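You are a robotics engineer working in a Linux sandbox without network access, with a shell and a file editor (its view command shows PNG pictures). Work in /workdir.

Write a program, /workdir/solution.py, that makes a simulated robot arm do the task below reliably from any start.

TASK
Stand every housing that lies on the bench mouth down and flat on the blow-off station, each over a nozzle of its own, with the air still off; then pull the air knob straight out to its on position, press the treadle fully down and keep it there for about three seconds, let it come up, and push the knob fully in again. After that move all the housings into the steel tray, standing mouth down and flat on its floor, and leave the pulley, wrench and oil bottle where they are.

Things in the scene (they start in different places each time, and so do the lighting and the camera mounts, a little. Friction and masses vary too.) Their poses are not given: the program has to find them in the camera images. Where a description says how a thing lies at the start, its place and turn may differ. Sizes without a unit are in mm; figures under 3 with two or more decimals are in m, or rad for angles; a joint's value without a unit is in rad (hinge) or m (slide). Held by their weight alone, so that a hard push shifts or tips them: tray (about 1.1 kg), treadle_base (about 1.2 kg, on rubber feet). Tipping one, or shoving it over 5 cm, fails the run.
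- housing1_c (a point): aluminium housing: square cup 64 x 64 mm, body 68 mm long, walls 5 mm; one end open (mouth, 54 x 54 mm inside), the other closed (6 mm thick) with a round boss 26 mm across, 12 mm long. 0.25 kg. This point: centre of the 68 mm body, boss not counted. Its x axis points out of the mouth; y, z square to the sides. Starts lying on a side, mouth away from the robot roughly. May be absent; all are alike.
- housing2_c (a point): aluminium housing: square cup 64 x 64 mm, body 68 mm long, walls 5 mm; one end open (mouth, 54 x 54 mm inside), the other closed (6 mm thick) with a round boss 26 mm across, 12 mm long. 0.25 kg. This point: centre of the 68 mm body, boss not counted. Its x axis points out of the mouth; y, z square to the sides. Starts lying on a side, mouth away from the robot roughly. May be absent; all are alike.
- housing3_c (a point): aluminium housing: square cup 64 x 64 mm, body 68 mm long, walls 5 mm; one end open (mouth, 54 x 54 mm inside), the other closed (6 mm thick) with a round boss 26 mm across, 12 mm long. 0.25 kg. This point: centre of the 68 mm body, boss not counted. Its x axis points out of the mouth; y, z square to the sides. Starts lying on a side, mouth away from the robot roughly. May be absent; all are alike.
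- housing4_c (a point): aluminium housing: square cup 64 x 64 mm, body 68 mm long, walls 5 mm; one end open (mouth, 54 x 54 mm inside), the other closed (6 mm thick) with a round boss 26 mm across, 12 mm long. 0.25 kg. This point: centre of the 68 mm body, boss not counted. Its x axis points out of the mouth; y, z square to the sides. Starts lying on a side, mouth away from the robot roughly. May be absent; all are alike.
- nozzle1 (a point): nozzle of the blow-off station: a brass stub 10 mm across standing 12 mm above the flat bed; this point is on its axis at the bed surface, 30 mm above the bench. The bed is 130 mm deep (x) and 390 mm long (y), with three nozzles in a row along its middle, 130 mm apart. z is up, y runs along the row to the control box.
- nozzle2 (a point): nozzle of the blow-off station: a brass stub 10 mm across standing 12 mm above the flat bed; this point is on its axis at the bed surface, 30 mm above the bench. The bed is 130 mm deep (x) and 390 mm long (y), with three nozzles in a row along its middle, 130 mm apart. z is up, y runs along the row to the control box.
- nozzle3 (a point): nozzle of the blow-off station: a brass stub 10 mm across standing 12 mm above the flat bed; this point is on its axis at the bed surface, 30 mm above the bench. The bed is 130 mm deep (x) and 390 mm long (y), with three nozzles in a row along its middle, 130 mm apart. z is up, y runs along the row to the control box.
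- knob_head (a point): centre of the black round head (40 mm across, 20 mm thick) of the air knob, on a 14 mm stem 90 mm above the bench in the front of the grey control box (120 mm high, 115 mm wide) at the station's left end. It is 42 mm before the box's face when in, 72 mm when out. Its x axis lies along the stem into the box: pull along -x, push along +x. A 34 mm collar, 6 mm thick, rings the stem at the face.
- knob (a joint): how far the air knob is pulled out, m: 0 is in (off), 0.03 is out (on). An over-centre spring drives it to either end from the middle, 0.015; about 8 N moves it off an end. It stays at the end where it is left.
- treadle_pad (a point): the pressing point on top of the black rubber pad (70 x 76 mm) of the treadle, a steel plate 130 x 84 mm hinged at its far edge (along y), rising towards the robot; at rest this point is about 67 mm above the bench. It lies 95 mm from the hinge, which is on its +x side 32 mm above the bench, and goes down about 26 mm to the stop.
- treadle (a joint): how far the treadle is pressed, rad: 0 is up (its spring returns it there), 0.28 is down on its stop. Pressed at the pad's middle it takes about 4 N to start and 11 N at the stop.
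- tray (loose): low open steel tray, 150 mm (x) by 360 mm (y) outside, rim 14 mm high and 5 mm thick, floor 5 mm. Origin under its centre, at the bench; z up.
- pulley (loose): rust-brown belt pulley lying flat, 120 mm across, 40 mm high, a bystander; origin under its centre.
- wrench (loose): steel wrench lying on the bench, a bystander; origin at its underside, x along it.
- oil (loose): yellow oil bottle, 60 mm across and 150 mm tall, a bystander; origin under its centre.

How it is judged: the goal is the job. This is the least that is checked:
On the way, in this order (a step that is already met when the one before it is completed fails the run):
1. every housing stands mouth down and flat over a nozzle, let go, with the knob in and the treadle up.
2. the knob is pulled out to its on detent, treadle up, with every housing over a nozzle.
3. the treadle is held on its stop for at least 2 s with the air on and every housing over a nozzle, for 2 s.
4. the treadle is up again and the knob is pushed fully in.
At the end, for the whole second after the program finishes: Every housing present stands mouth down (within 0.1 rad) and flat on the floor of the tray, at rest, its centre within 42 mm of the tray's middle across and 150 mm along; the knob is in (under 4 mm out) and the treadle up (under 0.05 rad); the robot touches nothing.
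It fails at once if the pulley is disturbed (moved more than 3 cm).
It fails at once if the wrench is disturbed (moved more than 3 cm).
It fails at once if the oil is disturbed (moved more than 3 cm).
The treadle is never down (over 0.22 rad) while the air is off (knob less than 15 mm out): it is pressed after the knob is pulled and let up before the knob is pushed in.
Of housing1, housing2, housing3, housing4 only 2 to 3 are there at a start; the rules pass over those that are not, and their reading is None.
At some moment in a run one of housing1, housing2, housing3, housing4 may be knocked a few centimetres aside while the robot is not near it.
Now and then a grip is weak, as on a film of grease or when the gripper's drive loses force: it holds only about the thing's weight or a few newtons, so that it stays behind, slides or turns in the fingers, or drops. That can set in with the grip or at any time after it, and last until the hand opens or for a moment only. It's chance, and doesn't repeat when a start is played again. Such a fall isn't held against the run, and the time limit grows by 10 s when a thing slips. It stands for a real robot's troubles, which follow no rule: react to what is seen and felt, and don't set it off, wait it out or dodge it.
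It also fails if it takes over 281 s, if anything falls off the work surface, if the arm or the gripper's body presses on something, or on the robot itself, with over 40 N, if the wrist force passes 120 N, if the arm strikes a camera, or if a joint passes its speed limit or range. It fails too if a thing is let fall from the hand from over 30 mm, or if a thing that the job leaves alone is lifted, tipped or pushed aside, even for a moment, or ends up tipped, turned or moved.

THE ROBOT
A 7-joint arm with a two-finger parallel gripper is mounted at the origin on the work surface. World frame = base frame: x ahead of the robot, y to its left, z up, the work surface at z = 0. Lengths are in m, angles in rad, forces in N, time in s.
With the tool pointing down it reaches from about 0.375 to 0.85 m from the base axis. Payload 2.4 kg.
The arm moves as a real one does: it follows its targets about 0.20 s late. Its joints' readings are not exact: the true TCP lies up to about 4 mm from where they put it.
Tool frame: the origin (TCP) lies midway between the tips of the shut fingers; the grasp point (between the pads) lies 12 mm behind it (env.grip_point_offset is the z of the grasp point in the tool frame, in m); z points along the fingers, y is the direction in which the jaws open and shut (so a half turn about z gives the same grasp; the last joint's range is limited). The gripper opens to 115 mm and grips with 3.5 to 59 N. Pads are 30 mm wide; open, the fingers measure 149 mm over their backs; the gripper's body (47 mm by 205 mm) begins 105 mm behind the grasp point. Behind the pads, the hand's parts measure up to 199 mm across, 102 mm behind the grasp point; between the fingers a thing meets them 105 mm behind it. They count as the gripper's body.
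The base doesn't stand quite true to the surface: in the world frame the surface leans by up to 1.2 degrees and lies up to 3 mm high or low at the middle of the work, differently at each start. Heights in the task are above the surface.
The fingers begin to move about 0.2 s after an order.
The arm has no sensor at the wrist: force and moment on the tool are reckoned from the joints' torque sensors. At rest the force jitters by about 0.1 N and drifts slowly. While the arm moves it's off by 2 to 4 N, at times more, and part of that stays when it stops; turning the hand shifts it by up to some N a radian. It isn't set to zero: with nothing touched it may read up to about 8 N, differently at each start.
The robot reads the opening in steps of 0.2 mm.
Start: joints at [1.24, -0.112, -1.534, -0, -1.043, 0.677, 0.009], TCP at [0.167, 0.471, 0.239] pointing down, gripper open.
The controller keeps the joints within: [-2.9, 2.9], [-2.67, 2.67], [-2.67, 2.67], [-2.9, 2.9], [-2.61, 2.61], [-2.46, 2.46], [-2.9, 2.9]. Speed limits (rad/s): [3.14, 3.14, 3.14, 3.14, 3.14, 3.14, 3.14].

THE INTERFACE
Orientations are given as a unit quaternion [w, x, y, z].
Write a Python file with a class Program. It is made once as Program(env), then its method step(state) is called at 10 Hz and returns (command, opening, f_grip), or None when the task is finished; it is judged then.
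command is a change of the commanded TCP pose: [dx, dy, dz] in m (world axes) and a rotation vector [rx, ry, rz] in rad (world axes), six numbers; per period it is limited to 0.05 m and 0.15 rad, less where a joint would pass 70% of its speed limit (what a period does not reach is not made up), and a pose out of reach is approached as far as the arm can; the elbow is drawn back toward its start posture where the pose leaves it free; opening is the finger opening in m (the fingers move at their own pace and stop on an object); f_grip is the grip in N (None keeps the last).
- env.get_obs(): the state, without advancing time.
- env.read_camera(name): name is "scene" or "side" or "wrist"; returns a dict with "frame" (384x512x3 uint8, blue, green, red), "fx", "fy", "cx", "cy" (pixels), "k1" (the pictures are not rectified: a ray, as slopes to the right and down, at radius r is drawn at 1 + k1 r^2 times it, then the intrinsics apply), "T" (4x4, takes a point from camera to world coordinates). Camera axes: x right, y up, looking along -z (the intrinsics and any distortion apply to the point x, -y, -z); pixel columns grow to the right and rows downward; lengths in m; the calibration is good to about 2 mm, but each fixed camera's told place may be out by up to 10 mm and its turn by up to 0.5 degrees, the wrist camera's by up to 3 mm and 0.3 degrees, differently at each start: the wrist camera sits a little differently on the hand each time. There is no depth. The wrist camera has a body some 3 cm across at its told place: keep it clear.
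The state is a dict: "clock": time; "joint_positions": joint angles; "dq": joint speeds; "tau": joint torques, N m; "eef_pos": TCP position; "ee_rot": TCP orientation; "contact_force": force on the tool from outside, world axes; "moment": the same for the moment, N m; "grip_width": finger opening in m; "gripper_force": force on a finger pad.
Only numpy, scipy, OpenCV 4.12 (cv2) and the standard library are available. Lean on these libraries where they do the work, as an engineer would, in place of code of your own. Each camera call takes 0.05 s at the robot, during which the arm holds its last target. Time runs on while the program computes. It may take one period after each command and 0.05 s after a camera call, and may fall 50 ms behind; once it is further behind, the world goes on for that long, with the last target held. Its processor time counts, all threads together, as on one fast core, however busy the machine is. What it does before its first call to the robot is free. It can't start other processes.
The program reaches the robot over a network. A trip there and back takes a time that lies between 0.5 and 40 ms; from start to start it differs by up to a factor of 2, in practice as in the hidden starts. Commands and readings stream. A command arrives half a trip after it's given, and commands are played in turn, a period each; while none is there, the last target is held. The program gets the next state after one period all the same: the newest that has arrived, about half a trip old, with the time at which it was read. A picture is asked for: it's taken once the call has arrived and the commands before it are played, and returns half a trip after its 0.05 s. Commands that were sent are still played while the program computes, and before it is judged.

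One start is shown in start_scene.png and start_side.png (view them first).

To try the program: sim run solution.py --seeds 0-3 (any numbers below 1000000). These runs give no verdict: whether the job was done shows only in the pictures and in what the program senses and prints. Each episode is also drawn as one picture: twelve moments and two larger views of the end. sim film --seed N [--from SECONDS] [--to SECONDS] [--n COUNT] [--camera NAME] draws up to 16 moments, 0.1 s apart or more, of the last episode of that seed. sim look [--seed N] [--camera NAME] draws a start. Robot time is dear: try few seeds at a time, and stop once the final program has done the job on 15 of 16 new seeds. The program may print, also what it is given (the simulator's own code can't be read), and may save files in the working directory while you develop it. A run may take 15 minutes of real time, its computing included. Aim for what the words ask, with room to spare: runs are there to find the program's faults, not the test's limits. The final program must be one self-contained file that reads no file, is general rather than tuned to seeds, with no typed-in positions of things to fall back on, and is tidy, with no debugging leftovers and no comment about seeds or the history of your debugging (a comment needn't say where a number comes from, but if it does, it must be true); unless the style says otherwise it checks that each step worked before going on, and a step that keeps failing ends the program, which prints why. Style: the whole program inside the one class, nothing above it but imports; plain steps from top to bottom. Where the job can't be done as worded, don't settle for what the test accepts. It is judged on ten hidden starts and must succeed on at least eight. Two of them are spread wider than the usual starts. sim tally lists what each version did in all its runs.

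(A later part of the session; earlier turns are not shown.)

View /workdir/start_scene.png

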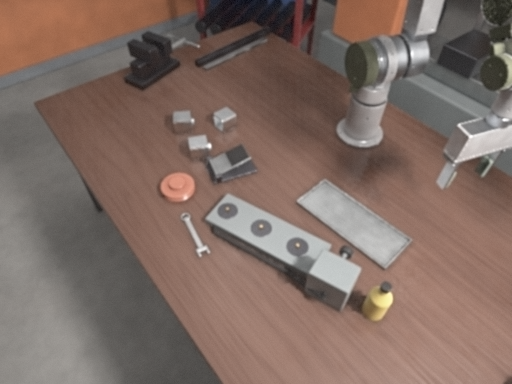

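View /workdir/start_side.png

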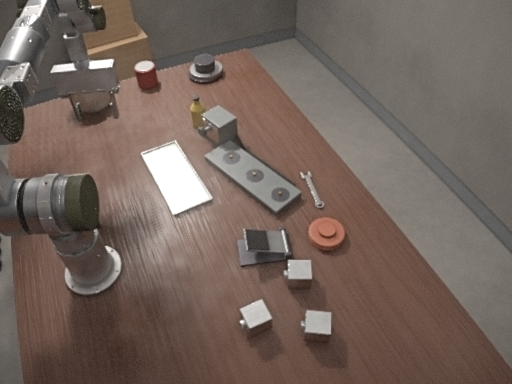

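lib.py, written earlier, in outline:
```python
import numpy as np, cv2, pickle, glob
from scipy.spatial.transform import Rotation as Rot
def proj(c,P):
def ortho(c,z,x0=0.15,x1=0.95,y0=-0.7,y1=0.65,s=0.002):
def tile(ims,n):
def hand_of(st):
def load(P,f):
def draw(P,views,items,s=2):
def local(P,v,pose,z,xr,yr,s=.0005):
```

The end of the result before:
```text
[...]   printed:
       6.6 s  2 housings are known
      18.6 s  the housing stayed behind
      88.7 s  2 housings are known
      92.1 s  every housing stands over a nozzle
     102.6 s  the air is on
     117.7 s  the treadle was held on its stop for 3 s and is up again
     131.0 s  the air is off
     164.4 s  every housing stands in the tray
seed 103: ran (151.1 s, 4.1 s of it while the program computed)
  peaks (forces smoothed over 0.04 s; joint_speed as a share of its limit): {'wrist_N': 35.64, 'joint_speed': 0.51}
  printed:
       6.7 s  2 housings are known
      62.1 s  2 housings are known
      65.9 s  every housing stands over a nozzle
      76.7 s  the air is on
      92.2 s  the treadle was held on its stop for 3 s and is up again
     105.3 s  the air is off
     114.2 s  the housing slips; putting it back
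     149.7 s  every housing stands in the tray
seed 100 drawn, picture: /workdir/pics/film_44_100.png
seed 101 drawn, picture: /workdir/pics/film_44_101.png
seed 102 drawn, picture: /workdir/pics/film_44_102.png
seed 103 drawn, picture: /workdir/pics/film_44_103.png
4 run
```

```bash
cd /workdir; sim run solution.py --seeds 104-107 | grep -v "air is\|drawn"; cat > ends.py <<'E'
from lib import *
import sys
ims=[]
for s in range(int(sys.argv[1]),int(sys.argv[2])+1):
    f=sorted(glob.glob('pics/film_*_%d.png'%s))[-1];im=cv2.imread(f)
    t=np.hstack([cv2.resize(im[:225,:300],(400,300)),cv2.resize(im[225:450,600:900],(400,300)),cv2.resize(im[675:],(800,300))]);cv2.putText(t,str(s),(5,290),0,.8,(0,255,0),2);ims.append(t)
cv2.imwrite(sys.argv[3],tile(ims,1))
E
python3 ends.py 100 103 o.png; python3 ends.py 104 107 o2.png
```

View /workdir/o.png

View /workdir/o2.png

```text
seed 104: ran (165.44 s, 3.07 s of it while the program computed)
  peaks (forces smoothed over 0.04 s; joint_speed as a share of its limit): {'wrist_N': 33.65, 'joint_speed': 0.47}
  printed:
       6.6 s  3 housings are known
      76.3 s  every housing stands over a nozzle
     101.8 s  the treadle was held on its stop for 3 s and is up again
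     164.1 s  every housing stands in the tray
seed 105: ran (144.01 s, 3.32 s of it while the program computed)
  peaks (forces smoothed over 0.04 s; joint_speed as a share of its limit): {'wrist_N': 35.92, 'joint_speed': 0.45}
  printed:
       6.6 s  2 housings are known
      65.0 s  2 housings are known
      68.3 s  every housing stands over a nozzle
      95.4 s  the treadle was held on its stop for 3 s and is up again
     142.6 s  every housing stands in the tray
seed 106: ran (187.5 s, 5.74 s of it while the program computed)
  peaks (forces smoothed over 0.04 s; joint_speed as a share of its limit): {'wrist_N': 35.87, 'joint_speed': 0.52}
  printed:
       6.6 s  3 housings are known
      98.5 s  every housing stands over a nozzle
     124.5 s  the treadle was held on its stop for 3 s and is up again
     186.1 s  every housing stands in the tray
seed 107: ran (164.76 s, 2.94 s of it while the program computed)
  peaks (forces smoothed over 0.04 s; joint_speed as a share of its limit): {'wrist_N': 33.2, 'joint_speed': 0.5}
  printed:
       6.7 s  3 housings are known
      74.9 s  every housing stands over a nozzle
     101.0 s  the treadle was held on its stop for 3 s and is up again
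     163.3 s  every housing stands in the tray
4 run
```

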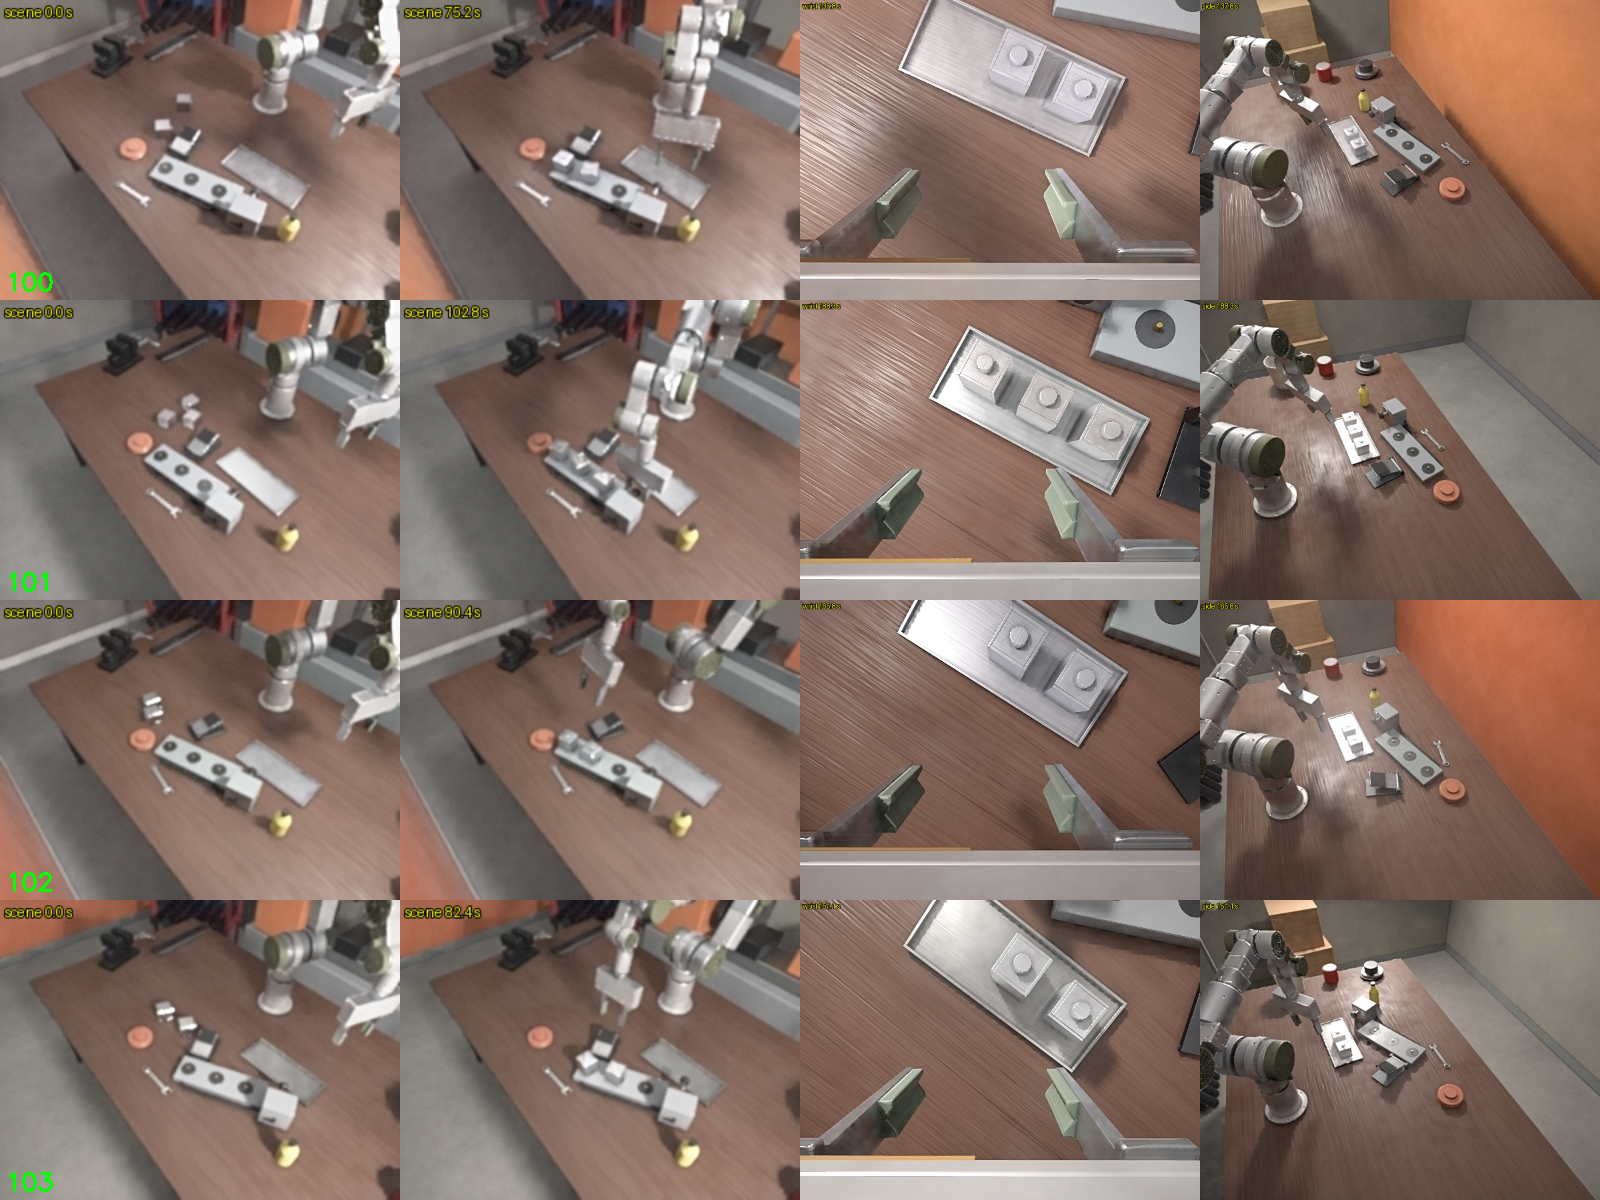

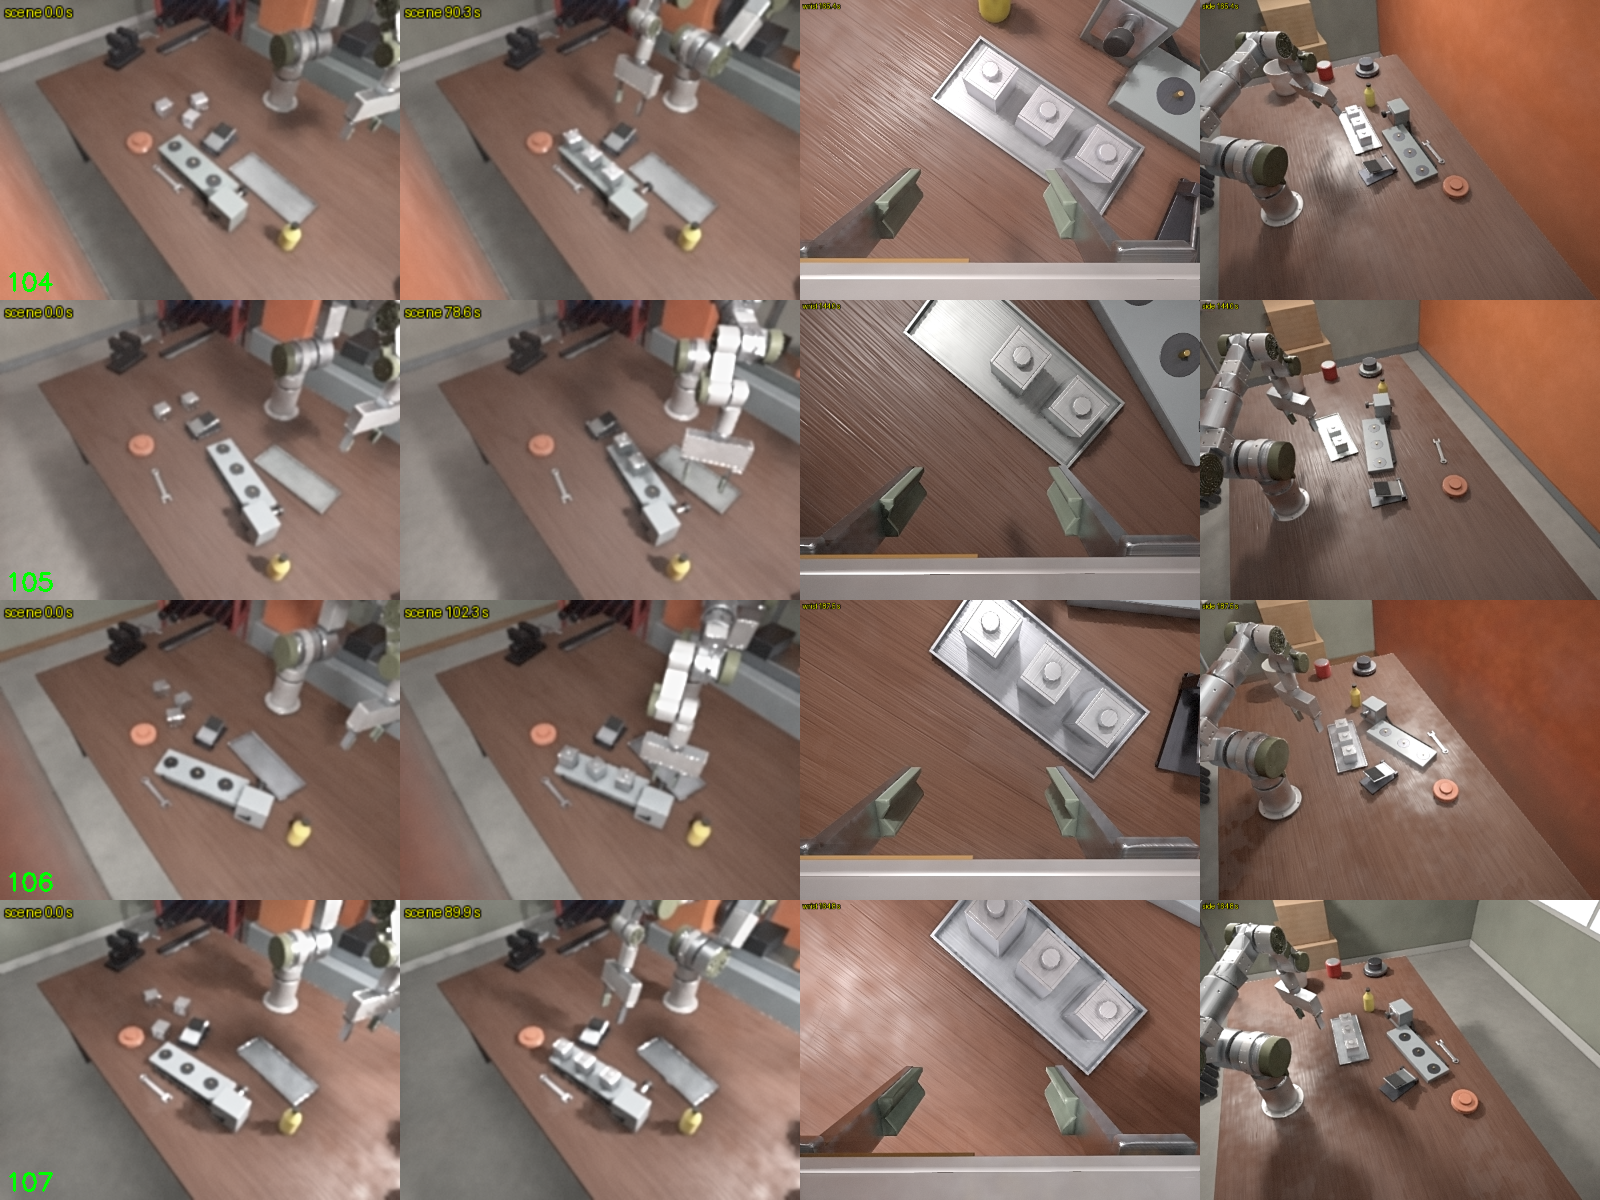

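```bash
cd /workdir; sim run solution.py --seeds 108-111 | grep -v "drawn"; sim run solution.py --seeds 112-115 | grep -v "drawn"; python3 ends.py 108 111 o.png; python3 ends.py 112 115 o2.png
```

View /workdir/o.png

View /workdir/o2.png

```text
seed 108: ran (168.67 s, 4.01 s of it while the program computed)
  peaks (forces smoothed over 0.04 s; joint_speed as a share of its limit): {'wrist_N': 33.66, 'joint_speed': 0.51}
  printed:
       6.6 s  3 housings are known
      78.9 s  every housing stands over a nozzle
      89.3 s  the air is on
     104.3 s  the treadle was held on its stop for 3 s and is up again
     117.2 s  the air is off
     167.3 s  every housing stands in the tray
seed 109: ran (136.55 s, 3.33 s of it while the program computed)
  peaks (forces smoothed over 0.04 s; joint_speed as a share of its limit): {'wrist_N': 36.61, 'joint_speed': 0.46}
  printed:
       6.6 s  2 housings are known
      60.2 s  2 housings are known
      63.3 s  every housing stands over a nozzle
      74.0 s  the air is on
      89.3 s  the treadle was held on its stop for 3 s and is up again
     102.3 s  the air is off
     135.2 s  every housing stands in the tray
seed 110: ran (157.92 s, 4.45 s of it while the program computed)
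  peaks (forces smoothed over 0.04 s; joint_speed as a share of its limit): {'wrist_N': 35.23, 'joint_speed': 0.47}
  printed:
       6.6 s  2 housings are known
      80.9 s  2 housings are known
      84.4 s  every housing stands over a nozzle
      95.2 s  the air is on
     110.6 s  the treadle was held on its stop for 3 s and is up again
     123.9 s  the air is off
     156.5 s  every housing stands in the tray
seed 111: ran (148.14 s, 3.62 s of it while the program computed)
  peaks (forces smoothed over 0.04 s; joint_speed as a share of its limit): {'wrist_N': 39.79, 'joint_speed': 0.47}
  printed:
       6.7 s  2 housings are known
      16.0 s  the fingers met something on the way down
      70.0 s  2 housings are known
      73.0 s  every housing stands over a nozzle
      83.8 s  the air is on
      99.6 s  the treadle was held on its stop for 3 s and is up again
     113.1 s  the air is off
     146.7 s  every housing stands in the tray
4 run
seed 112: ran (156.18 s, 3.75 s of it while the program computed)
  peaks (forces smoothed over 0.04 s; joint_speed as a share of its limit): {'wrist_N': 33.09, 'joint_speed': 0.49}
  printed:
       6.6 s  2 housings are known
      60.8 s  2 housings are known
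      83.5 s  every housing stands over a nozzle
      93.9 s  the air is on
     109.4 s  the treadle was held on its stop for 3 s and is up again
     122.3 s  the air is off
     154.8 s  every housing stands in the tray
seed 113: ran (137.28 s, 3.71 s of it while the program computed)
  peaks (forces smoothed over 0.04 s; joint_speed as a share of its limit): {'wrist_N': 32.98, 'joint_speed': 0.47}
  printed:
       6.6 s  2 housings are known
      60.5 s  2 housings are known
      64.0 s  every housing stands over a nozzle
      75.4 s  the air is on
      90.5 s  the treadle was held on its stop for 3 s and is up again
     104.3 s  the air is off
     135.9 s  every housing stands in the tray
seed 114: ran (137.52 s, 3.54 s of it while the program computed)
  peaks (forces smoothed over 0.04 s; joint_speed as a share of its limit): {'wrist_N': 38.53, 'joint_speed': 0.51}
  printed:
       6.6 s  2 housings are known
      59.9 s  2 housings are known
      64.0 s  every housing stands over a nozzle
      74.6 s  the air is on
      90.1 s  the treadle was held on its stop for 3 s and is up again
     103.1 s  the air is off
     136.1 s  every housing stands in the tray
seed 115: ran (182.64 s, 4.45 s of it while the program computed)
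  peaks (forces smoothed over 0.04 s; joint_speed as a share of its limit): {'wrist_N': 31.78, 'joint_speed': 0.47}
  printed:
       6.7 s  3 housings are known
      20.4 s  the housing slips; putting it back
      91.9 s  every housing stands over a nozzle
     103.0 s  the air is on
     118.5 s  the treadle was held on its stop for 3 s and is up again
     131.5 s  the air is off
     181.2 s  every housing stands in the tray
4 run
```

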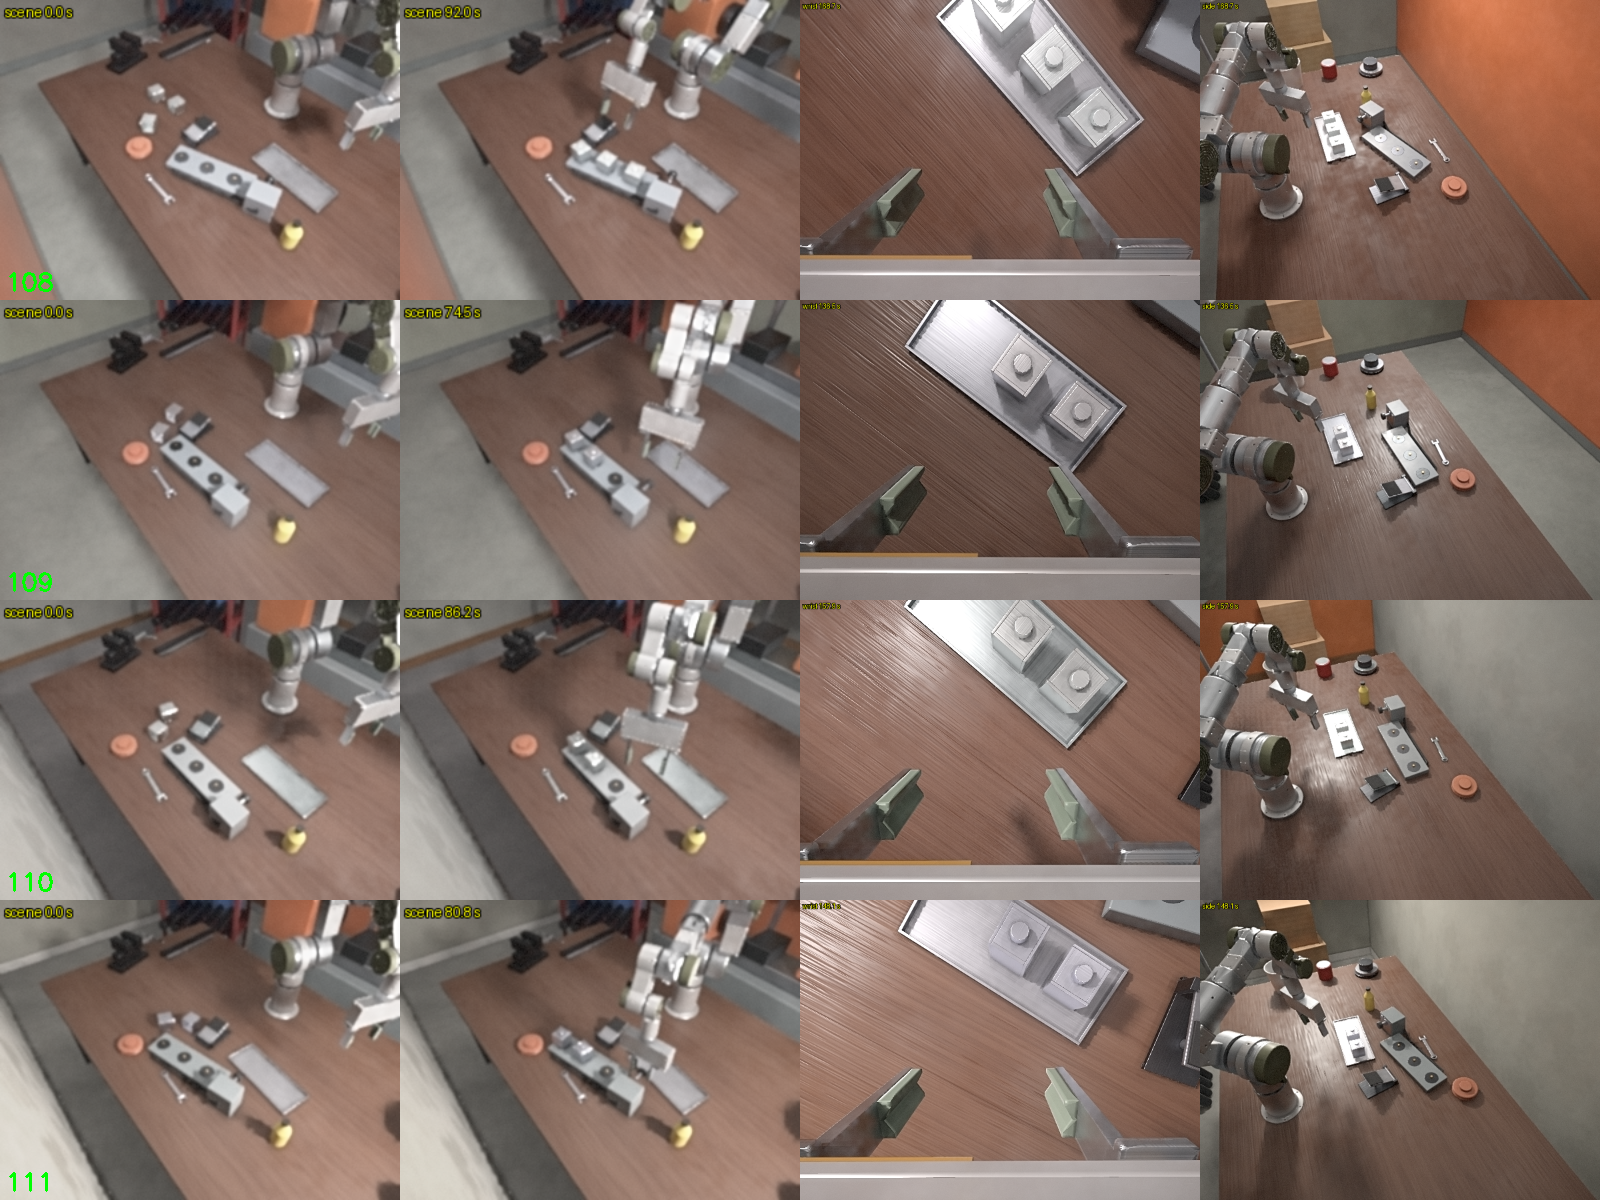

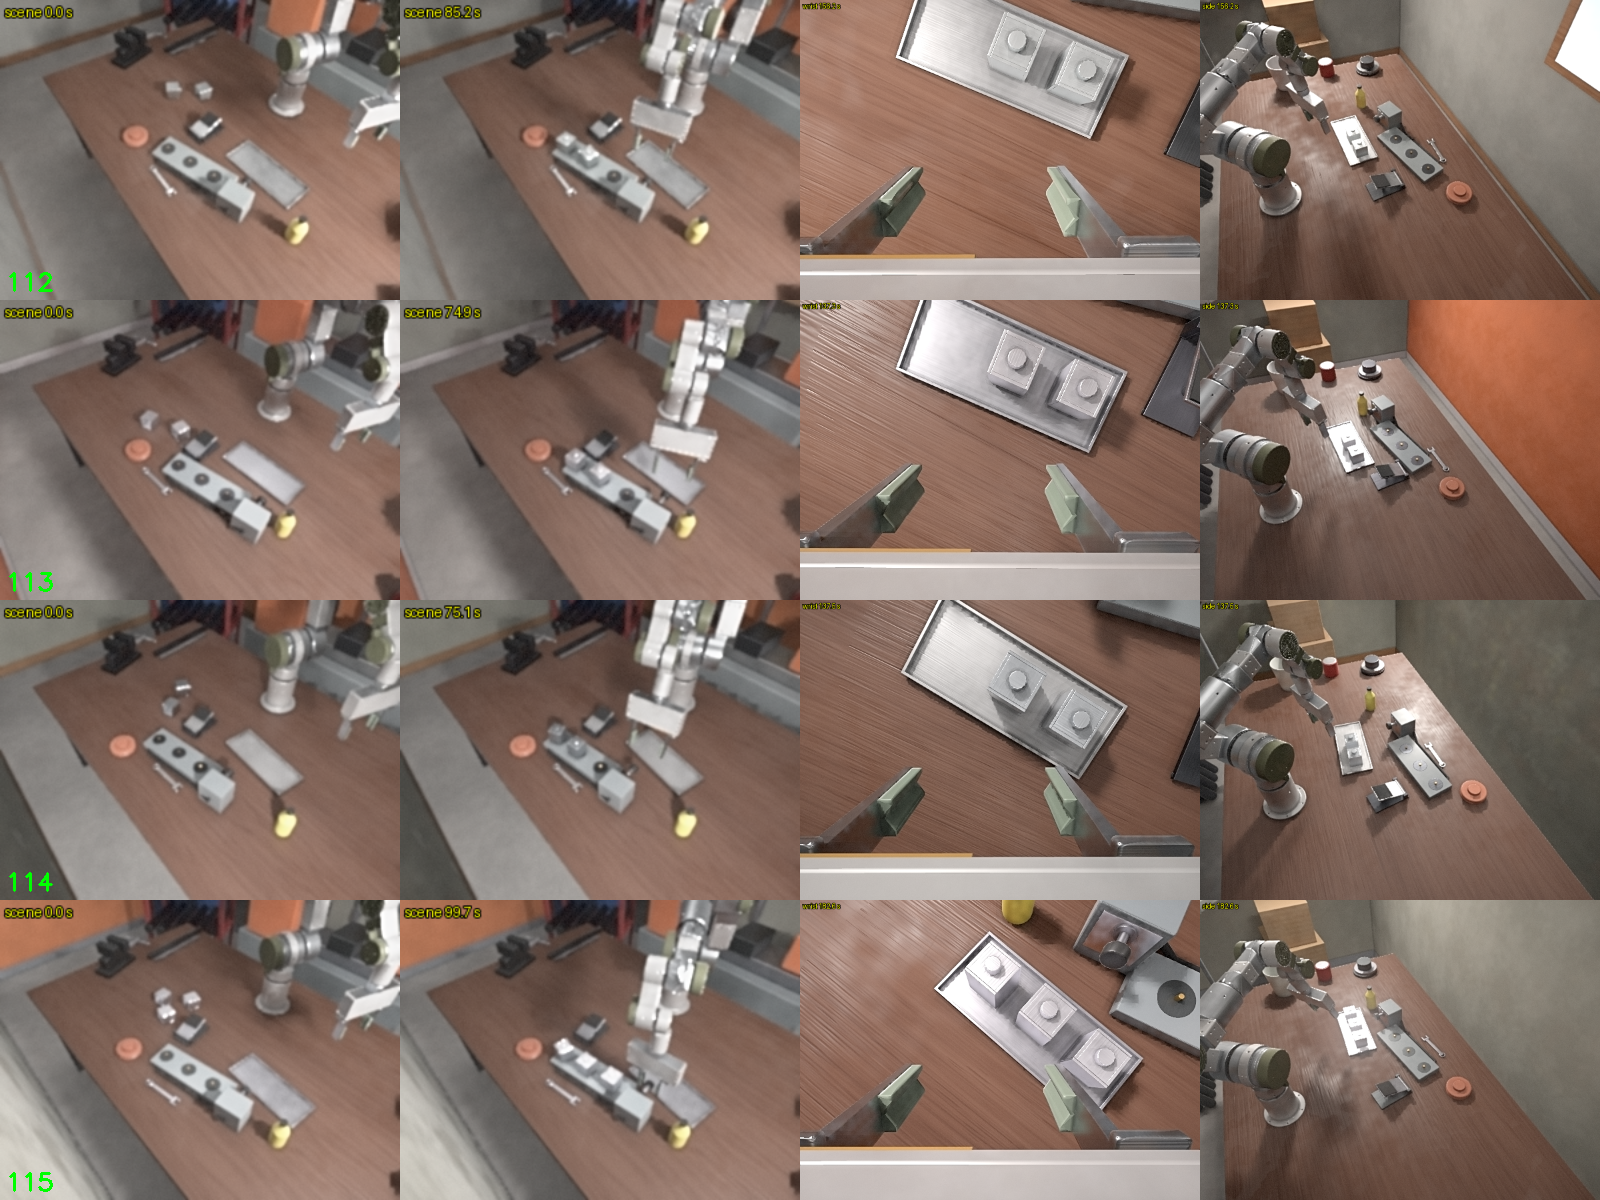

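```bash
cd /workdir; sim film --seed 111 --from 9 --to 17 --n 12 --camera wrist; sim tally | tail -20
```

```text
picture: /workdir/pics/part_0_111.png
version 1, probe.py: 16 runs, on seeds 0-15; peak wrist force 1 N, highest fall 0 mm, largest shift of a thing to be left alone 0 mm
version 2, probe2.py: 1 runs, on seeds 1; peak wrist force 2 N, highest fall 0 mm, largest shift of a thing to be left alone 0 mm
version 3, probe3.py: 10 runs, on seeds 1-3,10-16; peak wrist force 2 N, highest fall 0 mm, largest shift of a thing to be left alone 0 mm
version 4, dev.py: 1 runs, on seeds 1; peak wrist force 31 N, highest fall 2 mm, largest shift of a thing to be left alone 0 mm
version 5, dev.py: 4 runs, on seeds 1-4; peak wrist force 38 N, highest fall 0 mm, largest shift of a thing to be left alone 0 mm
version 6, dev_drop.py: 2 runs, on seeds 5-6; peak wrist force 37 N, highest fall 0 mm, largest shift of a thing to be left alone 0 mm
version 7, dev_drop.py: 2 runs, on seeds 7-8; peak wrist force 41 N, highest fall 46 mm, largest shift of a thing to be left alone 0 mm
version 8, dev_drop.py: 4 runs, on seeds 9-12; peak wrist force 37 N, highest fall 101 mm, largest shift of a thing to be left alone 0 mm
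version 9, solution.py as it stands: 16 runs, on seeds 100-115; peak wrist force 40 N, highest fall 0 mm, largest shift of a thing to be left alone 0 mm
```

View /workdir/pics/part_0_111.png

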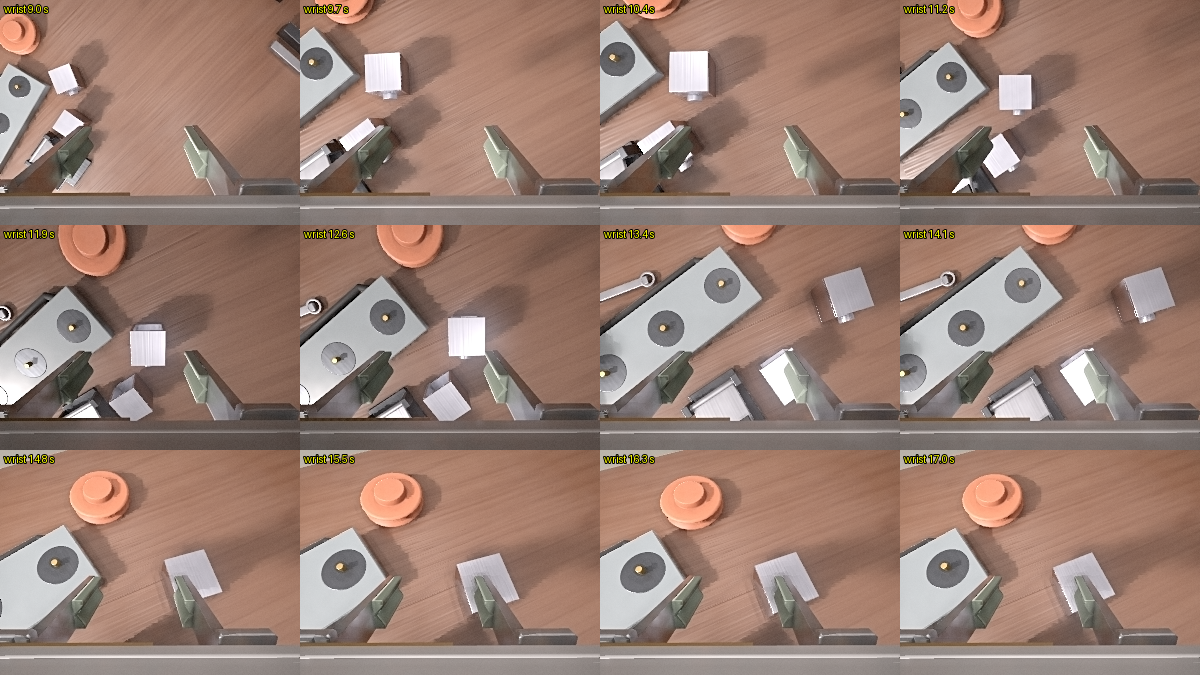

